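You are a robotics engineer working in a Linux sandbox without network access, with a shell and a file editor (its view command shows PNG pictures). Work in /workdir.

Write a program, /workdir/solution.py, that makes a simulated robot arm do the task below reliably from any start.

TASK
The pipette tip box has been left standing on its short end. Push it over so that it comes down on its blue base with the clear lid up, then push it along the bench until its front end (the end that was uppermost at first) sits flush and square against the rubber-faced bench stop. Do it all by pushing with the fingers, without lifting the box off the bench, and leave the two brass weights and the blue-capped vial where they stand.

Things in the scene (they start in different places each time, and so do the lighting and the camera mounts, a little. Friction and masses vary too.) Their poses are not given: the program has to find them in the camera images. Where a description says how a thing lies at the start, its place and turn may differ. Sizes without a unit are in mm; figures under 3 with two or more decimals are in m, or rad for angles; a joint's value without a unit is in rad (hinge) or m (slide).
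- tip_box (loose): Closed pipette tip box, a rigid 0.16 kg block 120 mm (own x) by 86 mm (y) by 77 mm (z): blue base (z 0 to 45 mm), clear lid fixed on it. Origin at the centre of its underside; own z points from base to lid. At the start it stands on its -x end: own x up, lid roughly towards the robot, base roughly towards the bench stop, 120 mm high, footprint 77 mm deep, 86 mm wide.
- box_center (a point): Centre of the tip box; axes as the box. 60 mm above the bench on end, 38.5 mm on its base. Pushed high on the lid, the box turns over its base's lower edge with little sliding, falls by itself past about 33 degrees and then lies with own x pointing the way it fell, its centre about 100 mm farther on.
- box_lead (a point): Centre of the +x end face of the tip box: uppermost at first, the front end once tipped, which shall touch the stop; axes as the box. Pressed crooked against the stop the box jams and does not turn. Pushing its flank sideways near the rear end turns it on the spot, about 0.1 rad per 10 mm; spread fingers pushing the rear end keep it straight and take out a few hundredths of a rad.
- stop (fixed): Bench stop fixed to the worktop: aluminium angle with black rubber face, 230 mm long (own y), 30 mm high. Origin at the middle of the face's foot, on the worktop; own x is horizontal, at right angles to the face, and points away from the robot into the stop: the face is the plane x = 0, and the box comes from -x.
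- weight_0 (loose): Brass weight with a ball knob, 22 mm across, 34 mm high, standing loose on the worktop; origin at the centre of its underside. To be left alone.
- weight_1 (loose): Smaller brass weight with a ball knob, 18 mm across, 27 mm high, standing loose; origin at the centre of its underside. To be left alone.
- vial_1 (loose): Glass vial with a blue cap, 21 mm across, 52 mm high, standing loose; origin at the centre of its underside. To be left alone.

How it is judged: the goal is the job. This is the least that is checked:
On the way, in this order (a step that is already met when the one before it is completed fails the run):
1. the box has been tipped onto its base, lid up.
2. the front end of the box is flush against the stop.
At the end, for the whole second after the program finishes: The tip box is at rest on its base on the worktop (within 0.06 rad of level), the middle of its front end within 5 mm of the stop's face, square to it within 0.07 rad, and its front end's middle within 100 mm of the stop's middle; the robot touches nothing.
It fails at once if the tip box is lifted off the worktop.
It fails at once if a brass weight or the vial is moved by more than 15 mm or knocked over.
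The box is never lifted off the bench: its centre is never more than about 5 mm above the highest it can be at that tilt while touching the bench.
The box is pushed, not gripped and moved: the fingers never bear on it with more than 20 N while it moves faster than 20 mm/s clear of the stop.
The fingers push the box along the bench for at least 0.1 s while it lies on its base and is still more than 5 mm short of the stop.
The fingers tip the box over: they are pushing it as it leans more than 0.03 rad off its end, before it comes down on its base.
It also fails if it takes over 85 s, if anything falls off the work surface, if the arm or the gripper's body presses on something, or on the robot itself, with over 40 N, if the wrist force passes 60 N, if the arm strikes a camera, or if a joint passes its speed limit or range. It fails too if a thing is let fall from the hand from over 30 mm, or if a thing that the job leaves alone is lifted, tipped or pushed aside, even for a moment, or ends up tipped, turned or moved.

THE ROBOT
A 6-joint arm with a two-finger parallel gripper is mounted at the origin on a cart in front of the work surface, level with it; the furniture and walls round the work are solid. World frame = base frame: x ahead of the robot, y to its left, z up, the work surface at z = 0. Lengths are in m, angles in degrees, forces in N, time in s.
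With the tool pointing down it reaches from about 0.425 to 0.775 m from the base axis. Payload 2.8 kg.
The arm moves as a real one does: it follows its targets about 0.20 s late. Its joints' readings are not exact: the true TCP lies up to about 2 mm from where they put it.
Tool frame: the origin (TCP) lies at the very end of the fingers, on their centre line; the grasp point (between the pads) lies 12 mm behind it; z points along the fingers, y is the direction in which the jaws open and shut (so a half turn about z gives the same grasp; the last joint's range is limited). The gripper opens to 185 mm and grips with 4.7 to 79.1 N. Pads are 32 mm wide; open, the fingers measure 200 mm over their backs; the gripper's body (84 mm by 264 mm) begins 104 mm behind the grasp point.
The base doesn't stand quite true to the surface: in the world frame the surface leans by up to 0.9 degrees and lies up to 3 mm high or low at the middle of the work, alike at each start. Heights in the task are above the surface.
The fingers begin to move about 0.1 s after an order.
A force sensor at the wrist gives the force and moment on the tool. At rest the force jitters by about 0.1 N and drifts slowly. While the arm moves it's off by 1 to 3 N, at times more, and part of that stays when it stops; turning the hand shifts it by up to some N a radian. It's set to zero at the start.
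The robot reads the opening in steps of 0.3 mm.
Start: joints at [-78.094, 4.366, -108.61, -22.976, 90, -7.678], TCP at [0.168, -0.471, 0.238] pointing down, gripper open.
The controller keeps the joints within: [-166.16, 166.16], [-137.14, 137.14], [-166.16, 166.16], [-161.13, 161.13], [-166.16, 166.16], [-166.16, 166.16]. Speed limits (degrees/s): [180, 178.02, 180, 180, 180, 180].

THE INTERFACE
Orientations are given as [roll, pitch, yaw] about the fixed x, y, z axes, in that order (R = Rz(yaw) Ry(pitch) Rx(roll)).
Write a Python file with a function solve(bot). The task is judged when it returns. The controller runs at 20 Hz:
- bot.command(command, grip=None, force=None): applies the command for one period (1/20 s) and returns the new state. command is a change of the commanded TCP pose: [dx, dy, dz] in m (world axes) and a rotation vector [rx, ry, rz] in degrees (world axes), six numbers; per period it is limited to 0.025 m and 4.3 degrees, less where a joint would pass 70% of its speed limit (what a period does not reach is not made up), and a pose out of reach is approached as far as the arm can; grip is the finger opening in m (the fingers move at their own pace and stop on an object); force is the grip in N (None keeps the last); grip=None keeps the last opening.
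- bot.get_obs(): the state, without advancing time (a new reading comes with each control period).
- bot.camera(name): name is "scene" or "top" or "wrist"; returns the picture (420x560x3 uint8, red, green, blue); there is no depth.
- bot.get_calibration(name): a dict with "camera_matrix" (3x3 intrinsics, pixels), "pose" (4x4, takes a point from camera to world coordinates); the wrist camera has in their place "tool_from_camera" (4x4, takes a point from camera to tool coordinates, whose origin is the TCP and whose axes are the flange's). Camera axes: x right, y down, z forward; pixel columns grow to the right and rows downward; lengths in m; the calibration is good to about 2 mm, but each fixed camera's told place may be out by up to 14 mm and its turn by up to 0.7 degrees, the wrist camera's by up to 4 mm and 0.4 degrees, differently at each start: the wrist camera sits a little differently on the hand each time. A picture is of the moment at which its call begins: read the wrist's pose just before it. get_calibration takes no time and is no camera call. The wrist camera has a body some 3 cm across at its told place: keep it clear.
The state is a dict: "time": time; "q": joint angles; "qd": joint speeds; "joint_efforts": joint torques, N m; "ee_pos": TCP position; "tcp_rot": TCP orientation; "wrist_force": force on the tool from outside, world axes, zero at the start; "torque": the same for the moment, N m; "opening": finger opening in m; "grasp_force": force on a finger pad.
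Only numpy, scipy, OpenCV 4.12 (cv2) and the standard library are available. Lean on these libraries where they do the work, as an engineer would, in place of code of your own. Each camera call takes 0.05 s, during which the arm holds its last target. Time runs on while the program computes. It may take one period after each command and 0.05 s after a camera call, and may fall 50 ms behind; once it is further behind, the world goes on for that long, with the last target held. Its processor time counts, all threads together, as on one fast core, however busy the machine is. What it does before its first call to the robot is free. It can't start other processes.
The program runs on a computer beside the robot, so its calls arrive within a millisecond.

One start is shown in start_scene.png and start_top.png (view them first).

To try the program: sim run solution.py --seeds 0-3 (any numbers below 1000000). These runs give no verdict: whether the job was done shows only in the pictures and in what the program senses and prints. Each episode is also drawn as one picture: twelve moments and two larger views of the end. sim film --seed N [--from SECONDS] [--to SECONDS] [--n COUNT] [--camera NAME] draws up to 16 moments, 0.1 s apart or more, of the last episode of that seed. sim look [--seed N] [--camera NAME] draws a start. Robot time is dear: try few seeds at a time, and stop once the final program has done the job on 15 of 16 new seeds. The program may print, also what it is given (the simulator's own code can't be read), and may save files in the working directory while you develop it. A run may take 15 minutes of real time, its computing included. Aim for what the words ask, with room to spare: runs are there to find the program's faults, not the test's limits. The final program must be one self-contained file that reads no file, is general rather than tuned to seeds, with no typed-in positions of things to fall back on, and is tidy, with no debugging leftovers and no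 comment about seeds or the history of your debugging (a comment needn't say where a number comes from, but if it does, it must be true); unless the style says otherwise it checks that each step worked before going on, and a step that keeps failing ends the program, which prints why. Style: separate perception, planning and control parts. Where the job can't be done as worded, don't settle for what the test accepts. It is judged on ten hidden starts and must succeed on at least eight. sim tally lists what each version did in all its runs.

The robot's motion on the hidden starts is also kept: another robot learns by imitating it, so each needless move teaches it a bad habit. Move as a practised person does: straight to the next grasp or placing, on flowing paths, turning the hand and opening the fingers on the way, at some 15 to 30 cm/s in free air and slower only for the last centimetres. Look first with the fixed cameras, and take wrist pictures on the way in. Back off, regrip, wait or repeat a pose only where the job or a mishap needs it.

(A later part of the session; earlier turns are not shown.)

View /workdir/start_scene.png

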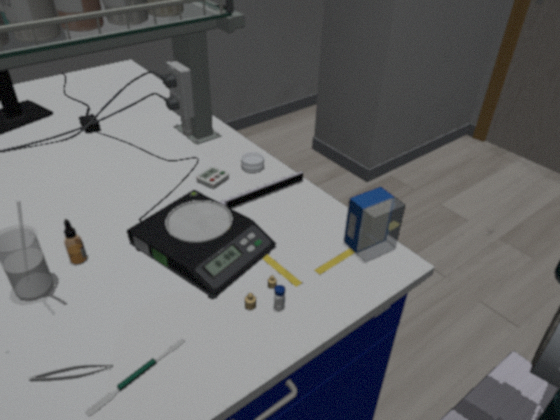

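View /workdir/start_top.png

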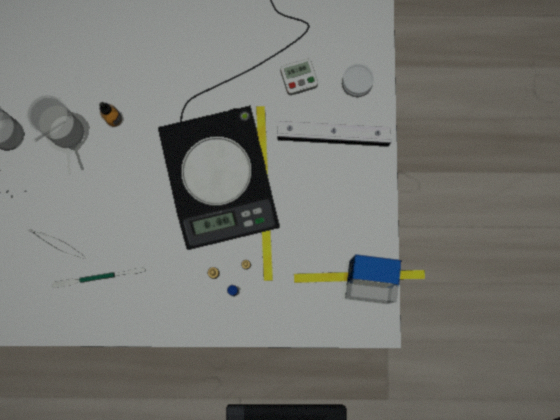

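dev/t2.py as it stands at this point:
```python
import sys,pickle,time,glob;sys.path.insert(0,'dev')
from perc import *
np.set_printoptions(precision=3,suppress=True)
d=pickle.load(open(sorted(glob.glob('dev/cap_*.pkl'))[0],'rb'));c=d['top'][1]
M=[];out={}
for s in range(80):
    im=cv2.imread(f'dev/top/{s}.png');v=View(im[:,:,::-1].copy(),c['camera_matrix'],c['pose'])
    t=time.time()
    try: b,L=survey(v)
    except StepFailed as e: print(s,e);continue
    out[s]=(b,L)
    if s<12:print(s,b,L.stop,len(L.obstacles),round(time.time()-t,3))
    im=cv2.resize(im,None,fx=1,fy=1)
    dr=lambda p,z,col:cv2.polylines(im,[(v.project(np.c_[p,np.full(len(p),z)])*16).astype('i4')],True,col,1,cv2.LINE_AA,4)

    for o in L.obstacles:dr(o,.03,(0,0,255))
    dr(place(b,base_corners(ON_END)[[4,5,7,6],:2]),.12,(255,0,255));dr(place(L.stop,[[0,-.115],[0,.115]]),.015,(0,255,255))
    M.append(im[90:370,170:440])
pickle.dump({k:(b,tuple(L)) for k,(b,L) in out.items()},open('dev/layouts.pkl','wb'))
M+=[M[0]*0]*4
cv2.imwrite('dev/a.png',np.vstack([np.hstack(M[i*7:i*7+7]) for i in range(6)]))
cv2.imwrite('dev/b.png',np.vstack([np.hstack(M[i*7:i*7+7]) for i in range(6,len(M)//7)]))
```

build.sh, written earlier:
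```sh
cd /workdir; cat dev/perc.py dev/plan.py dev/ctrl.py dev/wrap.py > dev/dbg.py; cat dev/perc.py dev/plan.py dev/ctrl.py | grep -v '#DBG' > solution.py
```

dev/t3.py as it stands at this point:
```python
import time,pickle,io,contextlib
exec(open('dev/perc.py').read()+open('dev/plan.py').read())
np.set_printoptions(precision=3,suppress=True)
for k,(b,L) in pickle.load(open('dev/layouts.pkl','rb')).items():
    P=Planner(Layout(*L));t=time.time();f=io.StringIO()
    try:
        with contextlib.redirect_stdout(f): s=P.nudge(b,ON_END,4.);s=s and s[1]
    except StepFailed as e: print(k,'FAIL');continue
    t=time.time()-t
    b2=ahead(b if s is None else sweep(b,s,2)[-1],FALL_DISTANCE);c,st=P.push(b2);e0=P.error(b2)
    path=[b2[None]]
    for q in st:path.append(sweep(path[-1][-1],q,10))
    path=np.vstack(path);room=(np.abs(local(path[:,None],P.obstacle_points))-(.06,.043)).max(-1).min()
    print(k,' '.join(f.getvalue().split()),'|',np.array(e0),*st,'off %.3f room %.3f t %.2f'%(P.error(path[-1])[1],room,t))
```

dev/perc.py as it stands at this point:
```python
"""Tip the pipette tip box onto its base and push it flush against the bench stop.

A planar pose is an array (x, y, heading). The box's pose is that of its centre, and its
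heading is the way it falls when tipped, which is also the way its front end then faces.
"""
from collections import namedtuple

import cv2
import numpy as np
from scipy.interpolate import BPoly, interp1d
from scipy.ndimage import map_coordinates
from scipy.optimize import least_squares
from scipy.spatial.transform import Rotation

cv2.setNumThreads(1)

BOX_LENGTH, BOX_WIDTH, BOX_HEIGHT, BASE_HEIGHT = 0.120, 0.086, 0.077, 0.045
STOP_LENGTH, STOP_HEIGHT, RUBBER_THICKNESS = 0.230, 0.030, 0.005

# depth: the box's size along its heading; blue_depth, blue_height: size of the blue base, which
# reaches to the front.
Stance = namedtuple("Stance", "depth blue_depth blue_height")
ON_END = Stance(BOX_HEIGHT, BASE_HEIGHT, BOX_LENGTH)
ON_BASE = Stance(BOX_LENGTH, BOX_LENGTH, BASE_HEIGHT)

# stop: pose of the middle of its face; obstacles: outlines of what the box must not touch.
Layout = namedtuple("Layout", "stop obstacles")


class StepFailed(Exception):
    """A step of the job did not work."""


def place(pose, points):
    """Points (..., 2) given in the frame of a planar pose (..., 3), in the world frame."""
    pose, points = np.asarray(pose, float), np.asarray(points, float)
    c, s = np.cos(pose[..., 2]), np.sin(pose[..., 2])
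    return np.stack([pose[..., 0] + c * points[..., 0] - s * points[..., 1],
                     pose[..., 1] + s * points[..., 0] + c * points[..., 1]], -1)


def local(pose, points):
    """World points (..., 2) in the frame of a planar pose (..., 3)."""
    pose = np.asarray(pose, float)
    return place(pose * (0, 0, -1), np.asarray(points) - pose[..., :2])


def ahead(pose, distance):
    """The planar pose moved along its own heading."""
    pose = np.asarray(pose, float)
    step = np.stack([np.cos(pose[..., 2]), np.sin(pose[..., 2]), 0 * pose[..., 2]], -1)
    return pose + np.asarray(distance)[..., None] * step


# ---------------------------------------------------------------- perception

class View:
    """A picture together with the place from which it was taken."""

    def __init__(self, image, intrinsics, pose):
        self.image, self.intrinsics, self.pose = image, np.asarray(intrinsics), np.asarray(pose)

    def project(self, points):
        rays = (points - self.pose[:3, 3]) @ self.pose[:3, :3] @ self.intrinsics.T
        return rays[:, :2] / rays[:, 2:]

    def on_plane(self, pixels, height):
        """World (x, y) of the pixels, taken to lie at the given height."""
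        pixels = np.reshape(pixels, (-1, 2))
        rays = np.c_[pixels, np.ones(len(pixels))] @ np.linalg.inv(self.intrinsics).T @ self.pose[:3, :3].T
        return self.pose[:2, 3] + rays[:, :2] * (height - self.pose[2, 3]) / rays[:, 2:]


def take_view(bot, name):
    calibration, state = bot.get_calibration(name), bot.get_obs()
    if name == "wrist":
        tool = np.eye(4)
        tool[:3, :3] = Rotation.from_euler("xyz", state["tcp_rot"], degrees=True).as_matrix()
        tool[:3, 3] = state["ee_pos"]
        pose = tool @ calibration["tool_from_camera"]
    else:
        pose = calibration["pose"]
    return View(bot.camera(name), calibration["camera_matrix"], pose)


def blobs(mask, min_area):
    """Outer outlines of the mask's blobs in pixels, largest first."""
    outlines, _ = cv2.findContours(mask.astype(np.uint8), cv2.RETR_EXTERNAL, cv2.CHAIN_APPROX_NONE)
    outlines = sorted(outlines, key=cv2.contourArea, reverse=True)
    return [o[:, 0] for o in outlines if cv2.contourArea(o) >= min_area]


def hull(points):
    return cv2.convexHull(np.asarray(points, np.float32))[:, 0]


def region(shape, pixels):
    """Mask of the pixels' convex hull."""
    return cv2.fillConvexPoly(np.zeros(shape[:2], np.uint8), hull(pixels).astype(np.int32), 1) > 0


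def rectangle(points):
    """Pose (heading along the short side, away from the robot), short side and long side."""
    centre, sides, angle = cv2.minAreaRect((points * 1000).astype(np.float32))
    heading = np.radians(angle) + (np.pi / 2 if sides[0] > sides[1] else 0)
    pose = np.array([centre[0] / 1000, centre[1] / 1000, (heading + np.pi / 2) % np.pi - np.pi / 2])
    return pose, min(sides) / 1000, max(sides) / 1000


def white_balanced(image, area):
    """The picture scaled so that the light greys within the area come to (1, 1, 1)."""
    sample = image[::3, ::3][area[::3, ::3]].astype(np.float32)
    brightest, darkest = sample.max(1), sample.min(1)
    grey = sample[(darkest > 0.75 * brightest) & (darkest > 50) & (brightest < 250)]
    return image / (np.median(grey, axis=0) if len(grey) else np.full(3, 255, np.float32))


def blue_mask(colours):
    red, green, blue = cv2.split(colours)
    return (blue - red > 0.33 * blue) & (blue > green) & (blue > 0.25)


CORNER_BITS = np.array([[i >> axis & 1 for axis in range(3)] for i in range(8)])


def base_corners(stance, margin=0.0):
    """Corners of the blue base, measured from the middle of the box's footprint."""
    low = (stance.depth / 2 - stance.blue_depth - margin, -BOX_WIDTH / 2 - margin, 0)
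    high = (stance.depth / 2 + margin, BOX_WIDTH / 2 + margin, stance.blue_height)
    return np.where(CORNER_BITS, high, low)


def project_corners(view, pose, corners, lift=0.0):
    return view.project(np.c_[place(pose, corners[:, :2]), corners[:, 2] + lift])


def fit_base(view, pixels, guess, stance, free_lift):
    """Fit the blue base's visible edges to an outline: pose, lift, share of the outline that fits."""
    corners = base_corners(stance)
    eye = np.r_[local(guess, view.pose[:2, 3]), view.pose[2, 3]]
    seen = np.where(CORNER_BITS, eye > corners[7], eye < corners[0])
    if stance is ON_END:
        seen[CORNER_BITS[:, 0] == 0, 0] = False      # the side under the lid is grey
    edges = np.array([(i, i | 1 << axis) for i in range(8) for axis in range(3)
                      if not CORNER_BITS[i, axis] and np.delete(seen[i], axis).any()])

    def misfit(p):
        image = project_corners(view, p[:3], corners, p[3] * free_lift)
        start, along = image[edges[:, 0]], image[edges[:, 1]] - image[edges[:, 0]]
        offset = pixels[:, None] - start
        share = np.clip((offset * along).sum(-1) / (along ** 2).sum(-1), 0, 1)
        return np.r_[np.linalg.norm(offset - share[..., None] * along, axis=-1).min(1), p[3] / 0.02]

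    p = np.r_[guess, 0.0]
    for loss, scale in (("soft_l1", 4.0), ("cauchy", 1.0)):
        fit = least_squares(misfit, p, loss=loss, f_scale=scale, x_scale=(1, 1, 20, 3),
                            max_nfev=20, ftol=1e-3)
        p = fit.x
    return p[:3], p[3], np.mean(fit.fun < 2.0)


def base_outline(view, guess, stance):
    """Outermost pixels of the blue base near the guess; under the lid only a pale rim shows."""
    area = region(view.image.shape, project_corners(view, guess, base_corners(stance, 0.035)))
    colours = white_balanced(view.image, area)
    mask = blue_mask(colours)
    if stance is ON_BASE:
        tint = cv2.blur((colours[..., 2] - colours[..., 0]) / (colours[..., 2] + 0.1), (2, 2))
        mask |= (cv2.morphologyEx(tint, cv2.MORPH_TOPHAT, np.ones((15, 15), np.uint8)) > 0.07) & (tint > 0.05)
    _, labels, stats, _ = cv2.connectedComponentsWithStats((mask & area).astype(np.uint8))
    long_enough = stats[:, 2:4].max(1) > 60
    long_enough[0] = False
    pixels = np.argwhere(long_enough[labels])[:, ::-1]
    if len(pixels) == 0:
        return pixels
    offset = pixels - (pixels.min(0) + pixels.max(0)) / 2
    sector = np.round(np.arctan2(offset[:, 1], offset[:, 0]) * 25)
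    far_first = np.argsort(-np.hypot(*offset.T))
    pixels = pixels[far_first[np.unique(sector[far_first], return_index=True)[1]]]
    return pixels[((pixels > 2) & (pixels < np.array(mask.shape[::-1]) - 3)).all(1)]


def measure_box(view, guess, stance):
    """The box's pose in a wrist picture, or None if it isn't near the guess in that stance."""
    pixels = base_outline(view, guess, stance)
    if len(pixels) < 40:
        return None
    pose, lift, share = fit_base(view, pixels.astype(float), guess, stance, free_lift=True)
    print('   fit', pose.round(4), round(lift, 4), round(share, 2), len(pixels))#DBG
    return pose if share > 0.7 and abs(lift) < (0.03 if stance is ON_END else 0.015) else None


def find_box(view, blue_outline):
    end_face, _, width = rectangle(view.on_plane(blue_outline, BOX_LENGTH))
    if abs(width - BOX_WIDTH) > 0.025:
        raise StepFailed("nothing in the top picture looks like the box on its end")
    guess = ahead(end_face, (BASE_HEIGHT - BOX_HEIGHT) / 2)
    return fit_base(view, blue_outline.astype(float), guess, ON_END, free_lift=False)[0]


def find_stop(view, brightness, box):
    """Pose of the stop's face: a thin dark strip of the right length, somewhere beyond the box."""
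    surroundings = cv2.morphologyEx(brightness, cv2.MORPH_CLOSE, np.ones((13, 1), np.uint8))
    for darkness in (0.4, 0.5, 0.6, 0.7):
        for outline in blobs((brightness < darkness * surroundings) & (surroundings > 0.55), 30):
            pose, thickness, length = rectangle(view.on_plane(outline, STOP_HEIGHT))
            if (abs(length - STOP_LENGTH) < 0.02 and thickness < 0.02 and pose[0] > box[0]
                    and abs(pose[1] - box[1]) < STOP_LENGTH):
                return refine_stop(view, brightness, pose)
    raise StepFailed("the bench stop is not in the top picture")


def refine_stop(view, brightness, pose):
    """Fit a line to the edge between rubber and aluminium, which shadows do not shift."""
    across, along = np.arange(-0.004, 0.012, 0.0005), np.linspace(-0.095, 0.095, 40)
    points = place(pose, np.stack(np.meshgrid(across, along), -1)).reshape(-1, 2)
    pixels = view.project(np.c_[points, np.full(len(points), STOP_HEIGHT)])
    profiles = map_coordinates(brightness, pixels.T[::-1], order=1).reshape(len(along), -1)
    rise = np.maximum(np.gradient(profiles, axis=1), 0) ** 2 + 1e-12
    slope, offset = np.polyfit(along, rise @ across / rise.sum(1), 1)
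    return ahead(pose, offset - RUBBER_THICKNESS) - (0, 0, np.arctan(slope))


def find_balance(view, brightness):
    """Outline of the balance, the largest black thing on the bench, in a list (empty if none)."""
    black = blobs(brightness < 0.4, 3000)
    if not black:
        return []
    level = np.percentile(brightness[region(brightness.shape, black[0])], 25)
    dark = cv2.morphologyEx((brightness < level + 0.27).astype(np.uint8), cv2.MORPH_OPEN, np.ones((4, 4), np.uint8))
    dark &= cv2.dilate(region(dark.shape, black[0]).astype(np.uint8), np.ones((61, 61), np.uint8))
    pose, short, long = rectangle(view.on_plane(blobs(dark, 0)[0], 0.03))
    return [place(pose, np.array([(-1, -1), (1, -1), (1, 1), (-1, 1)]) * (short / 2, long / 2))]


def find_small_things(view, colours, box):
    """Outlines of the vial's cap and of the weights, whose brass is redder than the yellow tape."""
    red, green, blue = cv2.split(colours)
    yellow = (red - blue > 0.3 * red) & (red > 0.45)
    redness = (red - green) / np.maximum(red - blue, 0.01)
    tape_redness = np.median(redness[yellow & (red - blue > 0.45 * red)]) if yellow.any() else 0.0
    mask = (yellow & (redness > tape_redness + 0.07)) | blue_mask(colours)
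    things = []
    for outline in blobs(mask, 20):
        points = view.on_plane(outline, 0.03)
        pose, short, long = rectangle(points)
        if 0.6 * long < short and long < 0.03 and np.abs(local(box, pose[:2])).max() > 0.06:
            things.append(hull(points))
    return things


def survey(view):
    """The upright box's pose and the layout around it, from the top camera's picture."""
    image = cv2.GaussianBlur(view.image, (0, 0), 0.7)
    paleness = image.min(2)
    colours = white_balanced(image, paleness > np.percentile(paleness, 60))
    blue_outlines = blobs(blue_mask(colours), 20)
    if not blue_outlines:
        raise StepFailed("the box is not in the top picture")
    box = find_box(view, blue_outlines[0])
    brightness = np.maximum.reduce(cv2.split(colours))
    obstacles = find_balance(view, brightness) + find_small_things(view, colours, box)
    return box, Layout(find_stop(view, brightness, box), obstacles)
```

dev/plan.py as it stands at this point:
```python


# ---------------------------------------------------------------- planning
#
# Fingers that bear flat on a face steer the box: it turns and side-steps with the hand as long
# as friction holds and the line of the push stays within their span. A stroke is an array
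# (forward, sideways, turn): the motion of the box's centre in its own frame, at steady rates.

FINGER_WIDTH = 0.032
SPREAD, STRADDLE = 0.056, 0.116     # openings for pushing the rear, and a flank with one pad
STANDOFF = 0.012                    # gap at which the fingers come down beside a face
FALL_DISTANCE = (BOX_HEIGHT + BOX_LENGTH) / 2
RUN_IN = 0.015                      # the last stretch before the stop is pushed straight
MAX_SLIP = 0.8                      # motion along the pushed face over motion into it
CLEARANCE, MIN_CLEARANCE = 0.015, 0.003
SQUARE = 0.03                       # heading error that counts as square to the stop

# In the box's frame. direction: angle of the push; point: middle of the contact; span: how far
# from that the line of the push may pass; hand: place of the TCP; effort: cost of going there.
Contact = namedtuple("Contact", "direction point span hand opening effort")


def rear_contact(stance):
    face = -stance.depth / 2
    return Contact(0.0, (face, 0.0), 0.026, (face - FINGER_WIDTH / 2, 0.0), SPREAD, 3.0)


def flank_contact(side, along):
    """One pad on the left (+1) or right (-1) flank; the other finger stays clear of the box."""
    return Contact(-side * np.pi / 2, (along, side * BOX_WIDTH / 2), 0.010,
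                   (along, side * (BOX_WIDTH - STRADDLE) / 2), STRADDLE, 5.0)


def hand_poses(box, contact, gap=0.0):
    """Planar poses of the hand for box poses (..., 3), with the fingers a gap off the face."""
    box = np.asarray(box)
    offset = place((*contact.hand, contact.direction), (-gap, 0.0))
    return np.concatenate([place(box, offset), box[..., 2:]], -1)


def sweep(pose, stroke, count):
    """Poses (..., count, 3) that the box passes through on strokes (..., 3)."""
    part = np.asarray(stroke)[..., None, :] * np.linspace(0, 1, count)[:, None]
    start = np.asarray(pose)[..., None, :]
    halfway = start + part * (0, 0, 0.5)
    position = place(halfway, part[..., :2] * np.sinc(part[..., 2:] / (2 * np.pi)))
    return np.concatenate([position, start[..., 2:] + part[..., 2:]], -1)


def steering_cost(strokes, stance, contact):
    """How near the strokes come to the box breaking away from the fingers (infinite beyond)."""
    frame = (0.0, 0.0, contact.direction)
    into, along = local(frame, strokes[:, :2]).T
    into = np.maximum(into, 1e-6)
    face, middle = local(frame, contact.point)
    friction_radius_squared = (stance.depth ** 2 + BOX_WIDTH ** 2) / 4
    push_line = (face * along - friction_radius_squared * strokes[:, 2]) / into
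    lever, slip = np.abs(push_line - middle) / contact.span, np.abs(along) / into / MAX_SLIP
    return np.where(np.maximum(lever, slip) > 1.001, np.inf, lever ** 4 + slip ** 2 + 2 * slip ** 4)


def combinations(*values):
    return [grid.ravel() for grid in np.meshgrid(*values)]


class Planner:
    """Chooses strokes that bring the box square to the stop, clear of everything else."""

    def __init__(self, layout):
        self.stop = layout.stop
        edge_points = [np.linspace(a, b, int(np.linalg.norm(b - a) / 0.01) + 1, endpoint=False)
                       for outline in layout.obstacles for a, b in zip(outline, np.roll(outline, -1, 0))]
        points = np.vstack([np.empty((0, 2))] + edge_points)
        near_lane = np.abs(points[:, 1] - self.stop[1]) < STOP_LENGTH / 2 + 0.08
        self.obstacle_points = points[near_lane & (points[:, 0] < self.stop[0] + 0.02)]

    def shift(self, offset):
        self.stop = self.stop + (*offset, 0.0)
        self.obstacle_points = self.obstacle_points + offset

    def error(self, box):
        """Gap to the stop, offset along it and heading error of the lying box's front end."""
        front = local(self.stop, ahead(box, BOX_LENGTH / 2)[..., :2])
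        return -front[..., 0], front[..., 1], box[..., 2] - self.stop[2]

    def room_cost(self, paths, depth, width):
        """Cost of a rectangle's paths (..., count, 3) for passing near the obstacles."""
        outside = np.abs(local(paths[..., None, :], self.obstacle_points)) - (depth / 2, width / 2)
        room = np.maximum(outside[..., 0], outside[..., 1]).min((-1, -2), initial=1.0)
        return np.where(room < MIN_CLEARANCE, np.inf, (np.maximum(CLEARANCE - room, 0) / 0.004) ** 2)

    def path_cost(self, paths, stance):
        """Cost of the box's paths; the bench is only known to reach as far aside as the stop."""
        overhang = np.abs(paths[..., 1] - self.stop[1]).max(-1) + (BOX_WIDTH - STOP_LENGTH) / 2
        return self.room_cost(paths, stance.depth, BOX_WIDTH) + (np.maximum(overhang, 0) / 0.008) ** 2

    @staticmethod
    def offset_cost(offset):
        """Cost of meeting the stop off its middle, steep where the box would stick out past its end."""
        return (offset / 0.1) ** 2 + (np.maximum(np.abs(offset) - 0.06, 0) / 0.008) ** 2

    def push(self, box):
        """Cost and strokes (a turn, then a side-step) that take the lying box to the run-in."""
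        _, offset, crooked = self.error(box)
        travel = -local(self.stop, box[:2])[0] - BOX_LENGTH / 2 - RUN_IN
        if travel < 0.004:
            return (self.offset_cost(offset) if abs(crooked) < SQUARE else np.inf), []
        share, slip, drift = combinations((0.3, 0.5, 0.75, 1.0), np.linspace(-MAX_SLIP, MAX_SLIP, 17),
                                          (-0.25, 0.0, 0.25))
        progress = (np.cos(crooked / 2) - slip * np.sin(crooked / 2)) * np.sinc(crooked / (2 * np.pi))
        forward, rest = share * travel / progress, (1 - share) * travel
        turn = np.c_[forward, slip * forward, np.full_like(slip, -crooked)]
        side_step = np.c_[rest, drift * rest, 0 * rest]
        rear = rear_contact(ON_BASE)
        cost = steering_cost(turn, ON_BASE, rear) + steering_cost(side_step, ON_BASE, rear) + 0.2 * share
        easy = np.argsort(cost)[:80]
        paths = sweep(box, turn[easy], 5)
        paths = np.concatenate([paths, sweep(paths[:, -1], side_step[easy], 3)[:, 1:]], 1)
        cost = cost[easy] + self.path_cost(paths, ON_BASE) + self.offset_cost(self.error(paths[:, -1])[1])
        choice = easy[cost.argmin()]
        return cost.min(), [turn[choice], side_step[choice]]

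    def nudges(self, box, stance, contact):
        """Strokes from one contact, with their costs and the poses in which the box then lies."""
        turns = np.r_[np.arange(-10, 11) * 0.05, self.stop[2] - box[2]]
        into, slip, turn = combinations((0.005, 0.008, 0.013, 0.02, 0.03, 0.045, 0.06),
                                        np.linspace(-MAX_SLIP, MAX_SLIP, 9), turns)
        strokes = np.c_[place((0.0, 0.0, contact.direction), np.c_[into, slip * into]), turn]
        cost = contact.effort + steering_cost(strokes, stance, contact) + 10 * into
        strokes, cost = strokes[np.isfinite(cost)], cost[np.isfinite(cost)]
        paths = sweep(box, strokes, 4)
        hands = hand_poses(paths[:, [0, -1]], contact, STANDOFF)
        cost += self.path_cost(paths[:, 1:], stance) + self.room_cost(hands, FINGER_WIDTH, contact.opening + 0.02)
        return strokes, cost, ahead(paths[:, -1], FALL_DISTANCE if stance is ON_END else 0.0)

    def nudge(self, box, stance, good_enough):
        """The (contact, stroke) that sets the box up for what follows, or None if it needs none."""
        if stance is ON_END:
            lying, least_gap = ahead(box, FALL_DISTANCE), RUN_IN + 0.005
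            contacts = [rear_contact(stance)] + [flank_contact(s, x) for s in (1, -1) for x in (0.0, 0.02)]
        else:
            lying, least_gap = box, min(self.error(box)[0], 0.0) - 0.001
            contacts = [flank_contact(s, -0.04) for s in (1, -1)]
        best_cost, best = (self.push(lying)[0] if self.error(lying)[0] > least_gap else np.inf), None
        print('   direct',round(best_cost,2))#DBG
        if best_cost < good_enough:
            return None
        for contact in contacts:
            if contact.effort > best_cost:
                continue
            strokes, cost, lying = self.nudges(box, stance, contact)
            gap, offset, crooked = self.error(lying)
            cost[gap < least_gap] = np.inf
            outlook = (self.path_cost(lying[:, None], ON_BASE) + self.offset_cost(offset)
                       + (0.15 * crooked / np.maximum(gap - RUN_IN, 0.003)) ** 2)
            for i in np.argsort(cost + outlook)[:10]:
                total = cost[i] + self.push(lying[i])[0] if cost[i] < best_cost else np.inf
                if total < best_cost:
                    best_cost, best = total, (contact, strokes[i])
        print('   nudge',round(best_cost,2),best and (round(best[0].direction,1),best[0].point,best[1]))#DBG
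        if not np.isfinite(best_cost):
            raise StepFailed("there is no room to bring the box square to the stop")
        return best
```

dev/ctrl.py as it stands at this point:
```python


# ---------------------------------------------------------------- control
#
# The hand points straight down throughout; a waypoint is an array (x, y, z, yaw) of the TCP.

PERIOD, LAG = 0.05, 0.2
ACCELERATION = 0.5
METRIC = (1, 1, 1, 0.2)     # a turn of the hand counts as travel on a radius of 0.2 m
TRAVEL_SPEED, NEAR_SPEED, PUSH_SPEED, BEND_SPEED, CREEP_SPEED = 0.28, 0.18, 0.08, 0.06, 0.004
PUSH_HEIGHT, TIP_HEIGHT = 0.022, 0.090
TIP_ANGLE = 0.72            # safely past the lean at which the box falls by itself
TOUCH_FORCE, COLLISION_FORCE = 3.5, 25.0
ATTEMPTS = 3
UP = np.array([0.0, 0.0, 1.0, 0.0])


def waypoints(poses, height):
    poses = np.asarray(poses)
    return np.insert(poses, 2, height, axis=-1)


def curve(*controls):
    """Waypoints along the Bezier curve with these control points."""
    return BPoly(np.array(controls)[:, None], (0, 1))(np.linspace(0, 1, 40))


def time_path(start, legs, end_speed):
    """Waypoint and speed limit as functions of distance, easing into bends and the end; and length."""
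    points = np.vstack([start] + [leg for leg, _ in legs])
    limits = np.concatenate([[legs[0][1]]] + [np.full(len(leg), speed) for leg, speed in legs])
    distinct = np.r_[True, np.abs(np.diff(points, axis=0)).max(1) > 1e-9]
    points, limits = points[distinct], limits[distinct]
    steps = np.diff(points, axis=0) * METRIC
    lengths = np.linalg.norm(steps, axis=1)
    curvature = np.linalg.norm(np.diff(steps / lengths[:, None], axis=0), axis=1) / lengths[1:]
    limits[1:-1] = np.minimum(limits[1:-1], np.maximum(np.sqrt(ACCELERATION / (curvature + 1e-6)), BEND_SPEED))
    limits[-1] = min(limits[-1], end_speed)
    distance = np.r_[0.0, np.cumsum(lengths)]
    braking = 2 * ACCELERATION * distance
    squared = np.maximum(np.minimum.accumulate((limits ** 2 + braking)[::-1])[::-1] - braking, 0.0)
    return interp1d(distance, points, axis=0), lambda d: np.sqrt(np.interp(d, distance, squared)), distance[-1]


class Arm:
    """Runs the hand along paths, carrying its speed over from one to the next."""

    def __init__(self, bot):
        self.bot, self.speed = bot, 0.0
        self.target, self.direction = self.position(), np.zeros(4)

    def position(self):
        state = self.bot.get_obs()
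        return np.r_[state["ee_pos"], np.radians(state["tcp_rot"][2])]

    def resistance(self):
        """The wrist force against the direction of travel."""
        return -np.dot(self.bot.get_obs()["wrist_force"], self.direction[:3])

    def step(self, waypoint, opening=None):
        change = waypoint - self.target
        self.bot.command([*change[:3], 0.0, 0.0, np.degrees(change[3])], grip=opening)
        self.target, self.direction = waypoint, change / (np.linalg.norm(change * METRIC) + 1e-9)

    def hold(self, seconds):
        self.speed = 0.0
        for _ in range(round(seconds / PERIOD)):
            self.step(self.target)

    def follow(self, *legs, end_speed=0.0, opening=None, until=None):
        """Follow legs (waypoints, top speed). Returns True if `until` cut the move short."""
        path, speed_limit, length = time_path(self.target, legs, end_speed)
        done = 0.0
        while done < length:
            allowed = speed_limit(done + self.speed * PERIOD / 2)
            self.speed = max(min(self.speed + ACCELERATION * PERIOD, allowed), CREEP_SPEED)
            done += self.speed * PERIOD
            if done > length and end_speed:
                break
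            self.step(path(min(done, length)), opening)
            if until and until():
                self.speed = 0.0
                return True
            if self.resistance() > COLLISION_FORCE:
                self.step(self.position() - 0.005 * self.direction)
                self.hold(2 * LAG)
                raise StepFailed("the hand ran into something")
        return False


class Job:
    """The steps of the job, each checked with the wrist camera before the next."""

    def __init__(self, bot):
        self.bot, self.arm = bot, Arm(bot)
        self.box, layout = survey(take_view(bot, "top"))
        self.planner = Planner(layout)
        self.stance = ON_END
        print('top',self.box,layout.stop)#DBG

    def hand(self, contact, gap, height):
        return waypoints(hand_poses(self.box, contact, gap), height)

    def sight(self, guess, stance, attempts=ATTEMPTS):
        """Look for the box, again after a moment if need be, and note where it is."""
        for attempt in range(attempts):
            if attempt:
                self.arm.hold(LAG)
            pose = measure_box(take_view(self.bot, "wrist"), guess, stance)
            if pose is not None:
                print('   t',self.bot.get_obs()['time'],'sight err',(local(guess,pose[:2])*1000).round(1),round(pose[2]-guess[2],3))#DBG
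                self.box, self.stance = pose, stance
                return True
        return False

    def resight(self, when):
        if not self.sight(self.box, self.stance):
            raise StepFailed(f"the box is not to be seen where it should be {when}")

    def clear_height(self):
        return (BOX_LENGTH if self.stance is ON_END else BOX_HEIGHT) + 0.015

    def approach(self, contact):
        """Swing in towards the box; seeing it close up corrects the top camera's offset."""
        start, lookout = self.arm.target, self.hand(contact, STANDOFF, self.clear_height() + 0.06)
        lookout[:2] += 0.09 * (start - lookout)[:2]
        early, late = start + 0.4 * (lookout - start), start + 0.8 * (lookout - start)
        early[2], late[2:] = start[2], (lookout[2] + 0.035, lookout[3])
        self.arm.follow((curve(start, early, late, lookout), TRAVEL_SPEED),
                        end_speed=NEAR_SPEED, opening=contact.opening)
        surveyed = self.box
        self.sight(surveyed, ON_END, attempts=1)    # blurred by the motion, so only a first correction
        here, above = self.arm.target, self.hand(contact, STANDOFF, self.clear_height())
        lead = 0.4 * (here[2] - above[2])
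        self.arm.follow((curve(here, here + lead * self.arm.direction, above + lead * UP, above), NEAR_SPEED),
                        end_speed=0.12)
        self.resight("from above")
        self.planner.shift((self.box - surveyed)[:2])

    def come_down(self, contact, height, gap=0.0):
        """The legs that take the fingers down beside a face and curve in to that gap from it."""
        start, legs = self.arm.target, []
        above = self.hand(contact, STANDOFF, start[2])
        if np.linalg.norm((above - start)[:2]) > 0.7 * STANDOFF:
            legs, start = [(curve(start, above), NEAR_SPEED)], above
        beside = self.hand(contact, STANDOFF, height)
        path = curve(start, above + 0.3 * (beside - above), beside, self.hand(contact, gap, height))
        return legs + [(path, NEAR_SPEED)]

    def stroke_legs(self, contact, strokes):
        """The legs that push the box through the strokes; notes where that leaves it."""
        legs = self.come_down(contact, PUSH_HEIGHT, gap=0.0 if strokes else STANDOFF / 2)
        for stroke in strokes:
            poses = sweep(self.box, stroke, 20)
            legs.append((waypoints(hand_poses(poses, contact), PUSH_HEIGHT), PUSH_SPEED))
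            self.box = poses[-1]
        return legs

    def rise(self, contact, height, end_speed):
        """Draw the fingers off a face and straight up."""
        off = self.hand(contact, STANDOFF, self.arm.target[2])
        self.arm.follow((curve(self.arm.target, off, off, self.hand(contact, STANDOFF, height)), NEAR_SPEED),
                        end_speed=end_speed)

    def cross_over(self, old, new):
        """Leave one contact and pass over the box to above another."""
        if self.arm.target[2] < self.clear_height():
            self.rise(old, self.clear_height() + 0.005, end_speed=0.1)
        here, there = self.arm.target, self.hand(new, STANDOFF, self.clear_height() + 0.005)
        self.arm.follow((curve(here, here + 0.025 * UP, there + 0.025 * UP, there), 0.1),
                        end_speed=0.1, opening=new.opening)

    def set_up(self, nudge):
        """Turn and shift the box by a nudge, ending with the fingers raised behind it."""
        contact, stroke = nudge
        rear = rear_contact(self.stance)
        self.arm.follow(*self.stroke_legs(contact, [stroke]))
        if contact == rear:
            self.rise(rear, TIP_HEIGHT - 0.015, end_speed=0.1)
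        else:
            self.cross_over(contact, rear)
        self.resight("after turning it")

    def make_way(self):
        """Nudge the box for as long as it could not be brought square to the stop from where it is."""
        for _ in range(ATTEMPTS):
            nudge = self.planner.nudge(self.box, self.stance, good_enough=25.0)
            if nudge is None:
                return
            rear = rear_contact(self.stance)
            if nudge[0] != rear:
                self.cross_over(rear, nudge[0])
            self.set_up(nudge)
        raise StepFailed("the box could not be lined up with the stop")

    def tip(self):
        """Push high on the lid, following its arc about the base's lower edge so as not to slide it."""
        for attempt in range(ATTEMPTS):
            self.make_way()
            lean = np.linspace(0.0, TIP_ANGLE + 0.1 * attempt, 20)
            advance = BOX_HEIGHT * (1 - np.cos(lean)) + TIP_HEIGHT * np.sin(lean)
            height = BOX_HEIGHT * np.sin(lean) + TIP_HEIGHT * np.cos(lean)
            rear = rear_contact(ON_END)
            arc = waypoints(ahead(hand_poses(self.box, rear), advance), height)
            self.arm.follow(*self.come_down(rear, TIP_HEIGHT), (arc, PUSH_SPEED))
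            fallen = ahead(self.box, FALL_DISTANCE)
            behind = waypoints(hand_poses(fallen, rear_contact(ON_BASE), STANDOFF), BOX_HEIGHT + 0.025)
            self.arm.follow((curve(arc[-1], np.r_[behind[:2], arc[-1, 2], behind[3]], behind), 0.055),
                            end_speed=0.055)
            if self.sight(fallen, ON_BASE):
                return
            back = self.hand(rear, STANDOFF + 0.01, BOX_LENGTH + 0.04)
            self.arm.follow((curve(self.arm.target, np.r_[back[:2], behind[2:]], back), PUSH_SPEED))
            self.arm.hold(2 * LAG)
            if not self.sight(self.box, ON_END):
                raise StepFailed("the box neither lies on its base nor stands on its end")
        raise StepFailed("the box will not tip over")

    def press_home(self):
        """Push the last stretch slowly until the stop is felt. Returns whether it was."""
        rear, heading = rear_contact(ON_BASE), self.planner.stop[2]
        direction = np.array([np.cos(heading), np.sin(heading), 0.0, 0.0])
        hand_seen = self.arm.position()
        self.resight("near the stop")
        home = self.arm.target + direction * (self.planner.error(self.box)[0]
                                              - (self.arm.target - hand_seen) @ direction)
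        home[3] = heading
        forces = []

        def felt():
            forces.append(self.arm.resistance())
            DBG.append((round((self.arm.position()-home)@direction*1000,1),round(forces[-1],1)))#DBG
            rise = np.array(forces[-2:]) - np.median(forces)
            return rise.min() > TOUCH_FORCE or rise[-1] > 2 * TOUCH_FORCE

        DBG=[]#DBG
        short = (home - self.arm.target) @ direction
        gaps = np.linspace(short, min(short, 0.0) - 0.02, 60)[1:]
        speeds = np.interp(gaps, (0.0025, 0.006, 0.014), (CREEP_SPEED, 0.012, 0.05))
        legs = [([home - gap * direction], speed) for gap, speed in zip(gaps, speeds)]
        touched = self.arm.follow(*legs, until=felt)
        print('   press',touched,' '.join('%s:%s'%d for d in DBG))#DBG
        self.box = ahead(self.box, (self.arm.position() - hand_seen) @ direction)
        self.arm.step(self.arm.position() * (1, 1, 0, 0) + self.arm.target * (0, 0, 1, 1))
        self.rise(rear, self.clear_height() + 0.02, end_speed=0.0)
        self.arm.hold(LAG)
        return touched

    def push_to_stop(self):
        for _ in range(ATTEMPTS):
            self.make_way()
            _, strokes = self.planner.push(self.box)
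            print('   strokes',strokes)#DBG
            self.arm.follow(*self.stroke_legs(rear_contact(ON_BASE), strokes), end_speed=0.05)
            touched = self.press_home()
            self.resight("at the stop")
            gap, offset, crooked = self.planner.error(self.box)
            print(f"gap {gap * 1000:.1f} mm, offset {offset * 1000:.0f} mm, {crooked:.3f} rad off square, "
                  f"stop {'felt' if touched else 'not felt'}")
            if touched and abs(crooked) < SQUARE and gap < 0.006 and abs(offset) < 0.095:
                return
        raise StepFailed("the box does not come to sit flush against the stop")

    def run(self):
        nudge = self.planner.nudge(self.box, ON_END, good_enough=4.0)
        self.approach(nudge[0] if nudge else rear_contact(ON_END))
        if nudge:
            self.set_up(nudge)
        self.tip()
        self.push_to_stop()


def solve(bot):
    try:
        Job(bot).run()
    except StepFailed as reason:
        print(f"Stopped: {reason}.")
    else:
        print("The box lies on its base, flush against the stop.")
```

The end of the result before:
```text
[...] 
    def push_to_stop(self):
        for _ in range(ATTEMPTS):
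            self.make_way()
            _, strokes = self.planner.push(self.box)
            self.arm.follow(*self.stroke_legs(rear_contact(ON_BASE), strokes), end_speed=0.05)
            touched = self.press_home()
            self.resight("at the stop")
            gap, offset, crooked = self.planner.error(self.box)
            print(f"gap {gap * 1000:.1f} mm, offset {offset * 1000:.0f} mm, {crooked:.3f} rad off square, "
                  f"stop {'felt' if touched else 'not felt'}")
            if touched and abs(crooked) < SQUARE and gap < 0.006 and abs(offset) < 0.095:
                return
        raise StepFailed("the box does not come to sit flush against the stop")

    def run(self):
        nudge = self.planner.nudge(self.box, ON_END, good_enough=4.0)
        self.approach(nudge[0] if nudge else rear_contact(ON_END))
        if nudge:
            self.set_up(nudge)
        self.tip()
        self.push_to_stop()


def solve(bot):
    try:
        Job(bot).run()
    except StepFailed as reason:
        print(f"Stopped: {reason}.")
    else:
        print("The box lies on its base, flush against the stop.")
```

```bash
cd /workdir; python3 - <<'E'
def rep(a,b):
    global s
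    assert s.count(a)==1,a
    s=s.replace(a,b)
s=open('dev/perc.py').read()
a=s.index("def find_balance");b=s.index("    pose, short, long = rectangle(view.on_plane(blobs(dark")
s=s[:a]+'''def find_balance(view, brightness, stop):
    """Outline of the balance, the large black thing nearest the stop, in a list (empty if none)."""
    black = blobs(brightness < 0.4, 3000)
    if not black:
        return []
    nearest = min(black, key=lambda o: np.linalg.norm(view.on_plane(o, 0.03).mean(0) - stop[:2]))
    core = region(brightness.shape, nearest)
    dark = brightness < np.percentile(brightness[core], 25) + 0.27     # glare greys it; shadows stay out
    dark = cv2.morphologyEx(dark.astype(np.uint8), cv2.MORPH_OPEN, np.ones((4, 4), np.uint8))
    dark &= cv2.dilate(core.astype(np.uint8), np.ones((61, 61), np.uint8))
'''+s[b:]
rep("    tape_redness = np.median(redness[yellow & (red - blue > 0.45 * red)]) if yellow.any() else 0.0\n","    tape = yellow & (red - blue > 0.45 * red)\n    tape_redness = np.median(redness[tape]) if tape.any() else 0.0\n")
rep('''    obstacles = find_balance(view, brightness) + find_small_things(view, colours, box)
    return box, Layout(find_stop(view, brightness, box), obstacles)''','''    stop = find_stop(view, brightness, box)
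    return box, Layout(stop, find_balance(view, brightness, stop) + find_small_things(view, colours, box))''')
open('dev/perc.py','w').write(s)
s=open('dev/plan.py').read()
rep("def room_cost(self, paths, depth, width):","def room_cost(self, paths, depth, width, least=MIN_CLEARANCE):")
rep("np.where(room < MIN_CLEARANCE,","np.where(room < least,")
rep("def path_cost(self, paths, stance):","def path_cost(self, paths, stance, least=MIN_CLEARANCE):")
rep("stance.depth, BOX_WIDTH) + (np","stance.depth, BOX_WIDTH, least) + (np")
rep("        cost = cost[easy] + self.path_cost(paths, ON_BASE) + self.offset_cost(self.error(paths[:, -1])[1])","        cost = (cost[easy] + self.path_cost(paths, ON_BASE, least=0.0)\n                + self.offset_cost(self.error(paths[:, -1])[1]))")
open('dev/plan.py','w').write(s)
s=open('dev/ctrl.py').read()
rep("good_enough=25.0)","good_enough=10.0 if self.stance is ON_END else 25.0)")
open('dev/ctrl.py','w').write(s)
E
sh dev/build.sh
for s in $(seq 80 199); do f=$(sim look --seed $s --camera top | awk '{print $2}'); mv $f dev/top/$s.png; done
sed -i 's/range(80)/range(200)/; /imwrite/d' dev/t2.py; python3 dev/t2.py | tail -n +13; python3 dev/t3.py > dev/t3.out; grep -cE nudge dev/t3.out; grep -E 'nudge|FAIL' dev/t3.out | cut -c1-200 | tail -n +14
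python3 -c "
import pickle,numpy as np
L=pickle.load(open('dev/layouts.pkl','rb'));print(len(L))
d=np.array([np.linalg.norm(np.diff(v[1][1][0],axis=0),axis=1)[:2] for v in L.values()]);print(d.min(0),d.max(0))
st=np.array([v[1][0]-np.r_[v[1][1][0].mean(0),0] for v in L.values()]);print(st.min(0),st.max(0))"
```

```text
87 the bench stop is not in the top picture
26
91 direct inf nudge 4.01 (0.0, (-0.0385, 0.0), array([ 0.045, 0.009, -0.361])) | [0.064 0.037 0.   ] [ 0.015  0.    -0.   ] [0.034 0.    0.   ] off 0.037 room 0.015 t 0.01
92 direct 11.86 nudge 3.65 (0.0, (-0.0385, 0.0), array([ 0.02, 0. , -0.1 ])) | [ 0.152  0.042 -0.112] [ 0.069 -0.007  0.112] [0.068 0.    0.   ] off 0.038 room 0.014 t 0.02
96 direct 9.91 nudge 3.77 (0.0, (-0.0385, 0.0), array([ 0.045, 0.009, -0.25 ])) | [ 0.06   0.039 -0.014] [0.014 0.    0.014] [0.032 0.    0.   ] off 0.039 room 0.015 t 0.01
100 direct inf nudge 9.1 (1.6, (0.0, -0.043), array([-0.024, 0.03 , -0.35 ])) | [0.059 0.034 0.1  ] [ 0.043 -0.004 -0.1  ] [0. 0. 0.] off 0.026 room 0.013 t 0.05
111 direct 123.62 nudge 123.62 None | [ 0.236 -0.033 -0.195] [ 0.114 -0.034  0.195] [0.11 0.   0.  ] off -0.066 room 0.017 t 0.03
127 direct 4.17 nudge 4.04 (0.0, (-0.0385, 0.0), array([ 0.02 , 0.004, -0.15 ])) | [0.03  0.059 0.042] [ 0.015  0.001 -0.042] [0. 0. 0.] off 0.058 room 0.025 t 0.01
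138 direct 5.76 nudge 3.66 (0.0, (-0.0385, 0.0), array([ 0.02 , 0.004, -0.1 ])) | [ 0.124  0.051 -0.208] [ 0.111 -0.022  0.208] [ 0. -0.  0.] off 0.030 room 0.015 t 0.01
143 direct inf nudge 4.34 (0.0, (-0.0385, 0.0), array([ 0.045, -0.018, 0. ])) | [ 0.054  0.036 -0.135] [ 0.039 -0.008  0.135] [0. 0. 0.] off 0.034 room 0.015 t 0.01
145 direct inf nudge 5.27 (0.0, (-0.0385, 0.0), array([ 0.045, 0. , -0.35 ])) | [0.027 0.033 0.051] [ 0.012  0.002 -0.051] [0. 0. 0.] off 0.033 room 0.021 t 0.02
156 direct inf nudge 5.62 (-1.6, (0.02, 0.043), array([ 0.006, -0.03 , -0.3 ])) | [ 0.023 -0.026  0.011] [ 0.004  0.    -0.011] [0.004 0.    0.   ] off -0.026 room 0.072 t 0.03
164 direct inf nudge 4.2 (0.0, (-0.0385, 0.0), array([ 0.06 , -0.012, -0.1 ])) | [ 0.062  0.02  -0.102] [ 0.035 -0.004  0.102] [0.012 0.    0.   ] off 0.021 room 0.017 t 0.01
187 direct 13.13 nudge 5.08 (0.0, (-0.0385, 0.0), array([ 0.02 , -0.012, 0.25 ])) | [ 0.022 -0.06  -0.   ] [0.002 0.    0.   ] [0.005 0.    0.   ] off -0.060 room 0.116 t 0.01
192 direct inf nudge 4.48 (0.0, (-0.0385, 0.0), array([ 0.06, 0. , -0.4 ])) | [ 0.04   0.022 -0.105] [ 0.025 -0.005  0.105] [0. 0. 0.] off 0.022 room 0.016 t 0.01
199
[0.18371735 0.24472864] [0.19172401 0.25733212]
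[ 0.02577668 -0.23413728 -0.15007624] [ 0.20197557 -0.02244762  0.501946  ]
```

```bash
cd /workdir; python3 -c "
import pickle,numpy as np,cv2
np.set_printoptions(precision=3,suppress=True)
L=pickle.load(open('dev/layouts.pkl','rb'))
S={k:v[1][0]-np.r_[v[1][1][0].mean(0),0] for k,v in L.items()}
m=np.median(list(S.values()),0)
bad=[k for k,s in S.items() if (abs(s-m)>(.045,.03,.16)).any()];print(m,[(k,S[k]) for k in bad])
I=[cv2.resize(cv2.imread(f'dev/top/{i}.png')[40:350,170:470],None,fx=2,fy=2,interpolation=cv2.INTER_CUBIC) for i in [87]+bad]
cv2.imwrite('dev/a.png',np.hstack(I))"
```

View /workdir/dev/a.png

```text
[ 0.063 -0.223 -0.024] [(111, array([ 0.202, -0.022,  0.502]))]
```

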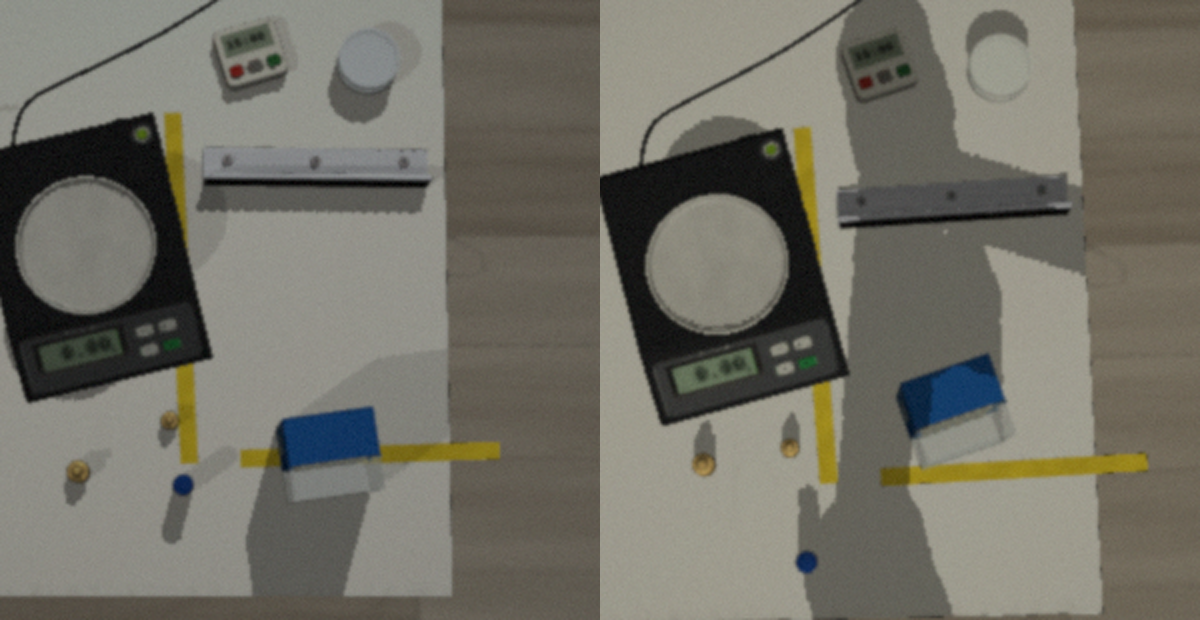

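```bash
cd /workdir; python3 - <<'E'
def rep(a,b):
    global s
    assert s.count(a)==1,a
    s=s.replace(a,b)
s=open('dev/perc.py').read()
rep("(surroundings > 0.55)","(surroundings > 0.25)")
rep('''            if (abs(length - STOP_LENGTH) < 0.02 and thickness < 0.02 and pose[0] > box[0]
                    and abs(pose[1] - box[1]) < STOP_LENGTH):
''','''            in_the_way = pose[0] > box[0] and abs(pose[1] - box[1]) < 0.7 * STOP_LENGTH and abs(pose[2]) < 0.4
            if in_the_way and abs(length - STOP_LENGTH) < 0.02 and thickness < 0.02:
''')
rep("of the right length, somewhere beyond the box","of the right length, across the way ahead of the box")
rep("(blue > green) & (blue > 0.25)","(blue - red > 0.12) & (blue > green)")
open('dev/perc.py','w').write(s)
E
sh dev/build.sh; cp dev/layouts.pkl dev/old.pkl
for s in $(seq 200 299); do f=$(sim look --seed $s --camera top | awk '{print $2}'); mv $f dev/top/$s.png; done
sed -i 's/range(200)/range(300)/' dev/t2.py; python3 dev/t2.py | tail -n +13; python3 dev/t3.py > dev/t3.out; grep -cE nudge dev/t3.out; grep -E 'nudge|FAIL' dev/t3.out | cut -c1-200 | tail -n +14
python3 -c "
import pickle,numpy as np
np.set_printoptions(precision=4,suppress=True)
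L=pickle.load(open('dev/layouts.pkl','rb'));O=pickle.load(open('dev/old.pkl','rb'));print(len(L))
d=np.array([np.linalg.norm(np.diff(v[1][1][0],axis=0),axis=1)[:2] for v in L.values()]);print(d.min(0),d.max(0))
st=np.array([v[1][0]-np.r_[v[1][1][0].mean(0),0] for v in L.values()]);print(st.min(0),st.max(0))
D=np.array([np.r_[L[k][0]-O[k][0],L[k][1][0]-O[k][1][0]] for k in O if k!=111]);print(D.mean(0),D.std(0),abs(D).max(0))
b,(s,ob)=L[100];print(b,s,[o.mean(0) for o in ob],ob[0])"
```

```text
46
91 direct inf nudge 4.01 (0.0, (-0.0385, 0.0), array([ 0.045, 0.009, -0.361])) | [0.064 0.037 0.   ] [ 0.015  0.    -0.   ] [0.034 0.    0.   ] off 0.037 room 0.015 t 0.01
92 direct 11.86 nudge 3.65 (0.0, (-0.0385, 0.0), array([ 0.02, 0. , -0.1 ])) | [ 0.152  0.042 -0.112] [ 0.069 -0.007  0.112] [0.068 0.    0.   ] off 0.038 room 0.014 t 0.02
96 direct 9.91 nudge 3.77 (0.0, (-0.0385, 0.0), array([ 0.045, 0.009, -0.25 ])) | [ 0.06   0.039 -0.014] [0.014 0.    0.014] [0.032 0.    0.   ] off 0.039 room 0.015 t 0.02
100 direct inf nudge 9.1 (1.6, (0.0, -0.043), array([-0.024, 0.03 , -0.35 ])) | [0.059 0.034 0.1  ] [ 0.043 -0.004 -0.1  ] [0. 0. 0.] off 0.026 room 0.013 t 0.06
111 direct 9.07 nudge 5.44 (-1.6, (0.02, 0.043), array([ 0.006, -0.03 , -0.261])) | [ 0.023 -0.007 -0.   ] [0.002 0.    0.   ] [0.006 0.    0.   ] off -0.007 room 0.074 t 0.03
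127 direct 4.17 nudge 4.04 (0.0, (-0.0385, 0.0), array([ 0.02 , 0.004, -0.15 ])) | [0.03  0.059 0.042] [ 0.015  0.001 -0.042] [0. 0. 0.] off 0.058 room 0.025 t 0.01
138 direct 5.76 nudge 3.66 (0.0, (-0.0385, 0.0), array([ 0.02 , 0.004, -0.1 ])) | [ 0.124  0.051 -0.208] [ 0.111 -0.022  0.208] [ 0. -0.  0.] off 0.030 room 0.015 t 0.01
143 direct inf nudge 4.34 (0.0, (-0.0385, 0.0), array([ 0.045, -0.018, 0. ])) | [ 0.054  0.036 -0.135] [ 0.039 -0.008  0.135] [0. 0. 0.] off 0.034 room 0.015 t 0.01
145 direct inf nudge 5.35 (0.0, (-0.0385, 0.0), array([ 0.045, 0. , -0.35 ])) | [0.027 0.032 0.039] [ 0.012  0.001 -0.039] [0. 0. 0.] off 0.031 room 0.022 t 0.02
156 direct inf nudge 5.62 (-1.6, (0.02, 0.043), array([ 0.006, -0.03 , -0.3 ])) | [ 0.023 -0.026  0.011] [ 0.004  0.    -0.011] [0.004 0.    0.   ] off -0.026 room 0.072 t 0.03
164 direct inf nudge 4.2 (0.0, (-0.0385, 0.0), array([ 0.06 , -0.012, -0.1 ])) | [ 0.062  0.02  -0.102] [ 0.035 -0.004  0.102] [0.012 0.    0.   ] off 0.021 room 0.017 t 0.01
187 direct 13.95 nudge 5.15 (0.0, (-0.0385, 0.0), array([ 0.02 , -0.012, 0.257])) | [ 0.022 -0.06   0.   ] [ 0.002  0.    -0.   ] [0.005 0.    0.   ] off -0.060 room 0.115 t 0.02
192 direct inf nudge 4.48 (0.0, (-0.0385, 0.0), array([ 0.06, 0. , -0.4 ])) | [ 0.04   0.022 -0.105] [ 0.025 -0.005  0.105] [0. 0. 0.] off 0.022 room 0.016 t 0.01
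201 direct 8.24 nudge 3.74 (0.0, (-0.0385, 0.0), array([ 0.045, 0. , -0.168])) | [0.043 0.042 0.   ] [ 0.008  0.    -0.   ] [0.02 0.   0.  ] off 0.042 room 0.015 t 0.01
206 direct inf nudge 5.84 (1.6, (0.0, -0.043), array([-0.012, 0.06 , -0.25 ])) | [0.045 0.008 0.023] [ 0.009  0.001 -0.023] [0.021 0.    0.   ] off 0.008 room 0.040 t 0.05
209 direct 6.77 nudge 3.84 (0.0, (-0.0385, 0.0), array([ 0.06 , 0.012, -0.367])) | [0.033 0.023 0.   ] [ 0.005  0.    -0.   ] [0.012 0.    0.   ] off 0.023 room 0.023 t 0.01
210 direct 4.98 nudge 3.71 (0.0, (-0.0385, 0.0), array([ 0.03 , 0. , -0.145])) | [ 0.024  0.045 -0.   ] [0.003 0.    0.   ] [0.007 0.    0.   ] off 0.045 room 0.018 t 0.01
214 direct 18.88 nudge 4.48 (0.0, (-0.0385, 0.0), array([ 0.045, -0.018, 0.5 ])) | [ 0.028 -0.033 -0.006] [0.004 0.    0.006] [0.009 0.    0.   ] off -0.033 room 0.105 t 0.01
220 direct 12.05 nudge 3.85 (0.0, (-0.0385, 0.0), array([ 0.03 , 0.006, -0.2 ])) | [ 0.107  0.057 -0.037] [ 0.027 -0.003  0.037] [0.064 0.    0.   ] off 0.056 room 0.021 t 0.01
229 direct 11.17 nudge 4.29 (0.0, (-0.0385, 0.0), array([0.06, 0. , 0.3 ])) | [ 0.095 -0.063  0.129] [ 0.081  0.016 -0.129] [ 0. -0.  0.] off -0.049 room 0.099 t 0.01
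245 direct 75.01 nudge 6.86 (1.6, (0.02, -0.043), array([0. , 0.03, 0.2 ])) | [ 0.03  -0.054  0.   ] [ 0.005  0.    -0.   ] [0.011 0.    0.   ] off -0.054 room 0.062 t 0.04
246 direct 4.14 nudge 3.74 (0.0, (-0.0385, 0.0), array([ 0.03 , 0.006, -0.18 ])) | [0.105 0.052 0.   ] [ 0.027 -0.003 -0.   ] [0.063 0.    0.   ] off 0.049 room 0.024 t 0.01
250 direct inf nudge 3.62 (0.0, (-0.0385, 0.0), array([ 0.03 , 0.006, -0.2 ])) | [ 0.114  0.028 -0.032] [ 0.03  -0.003  0.032] [0.069 0.    0.   ] off 0.027 room 0.017 t 0.01
253 direct 8.67 nudge 3.88 (0.0, (-0.0385, 0.0), array([ 0.03, 0. , -0.15])) | [ 0.062  0.045 -0.124] [ 0.036 -0.007  0.124] [0.012 0.    0.   ] off 0.043 room 0.015 t 0.01
261 direct inf nudge 5.5 (-1.6, (0.02, 0.043), array([ 0.006, -0.03 , -0.3 ])) | [0.06  0.009 0.021] [ 0.013  0.    -0.021] [0.031 0.    0.   ] off 0.007 room 0.041 t 0.03
266 direct inf nudge 4.03 (0.0, (-0.0385, 0.0), array([ 0.045, 0.018, -0.39 ])) | [0.023 0.026 0.   ] [ 0.002  0.    -0.   ] [0.006 0.    0.   ] off 0.026 room 0.024 t 0.01
267 direct inf nudge 4.0 (0.0, (-0.0385, 0.0), array([ 0.06 , 0.012, -0.444])) | [ 0.059  0.029 -0.   ] [0.013 0.    0.   ] [0.031 0.    0.   ] off 0.029 room 0.016 t 0.01
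268 direct 5.91 nudge 4.01 (0.0, (-0.0385, 0.0), array([ 0.045, -0.009, 0.288])) | [ 0.062 -0.06   0.   ] [ 0.014  0.    -0.   ] [0.033 0.    0.   ] off -0.060 room 0.119 t 0.02
273 direct inf nudge 5.66 (-1.6, (0.0, 0.043), array([ 0. , -0.03, 0. ])) | [ 0.049  0.052 -0.022] [ 0.01  -0.001  0.022] [0.024 0.    0.   ] off 0.053 room 0.020 t 0.03
277 direct 4.18 nudge 4.18 None | [ 0.158 -0.105 -0.172] [0.043 0.    0.172] [0.099 0.025 0.   ] off -0.073 room 0.111 t 0.01
281 direct 8.28 nudge 4.06 (0.0, (-0.0385, 0.0), array([ 0.06 , -0.012, 0.388])) | [ 0.033 -0.05  -0.   ] [0.005 0.    0.   ] [0.013 0.    0.   ] off -0.050 room 0.110 t 0.01
287 direct inf nudge 4.38 (0.0, (-0.0385, 0.0), array([ 0.045, -0.009, -0.2 ])) | [ 0.071  0.042 -0.061] [ 0.028 -0.003  0.061] [0.028 0.    0.   ] off 0.042 room 0.015 t 0.01
293 direct inf nudge 4.2 (0.0, (-0.0385, 0.0), array([ 0.06 , -0.012, -0.15 ])) | [ 0.086  0.025 -0.077] [ 0.036 -0.004  0.077] [0.036 0.    0.   ] off 0.025 room 0.015 t 0.01
300
[0.183  0.2436] [0.1917 0.2573]
[ 0.0217 -0.2341 -0.1577] [ 0.1026 -0.2054  0.1107]
[ 0.      0.0001 -0.0012  0.      0.      0.    ] [0.0001 0.0003 0.0045 0.     0.     0.    ] [0.0004 0.0014 0.0199 0.     0.     0.    ]
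[ 0.5175 -0.0371  0.3122] [ 0.7014 -0.059  -0.1382] [array([0.6595, 0.1615]), array([0.4777, 0.1342], dtype=float32), array([0.4289, 0.136 ], dtype=float32), array([0.5054, 0.0945], dtype=float32), array([0.8404, 0.0166], dtype=float32)] [[0.5176 0.2261]
 [0.5576 0.0434]
 [0.8015 0.0969]
 [0.7614 0.2796]]
```

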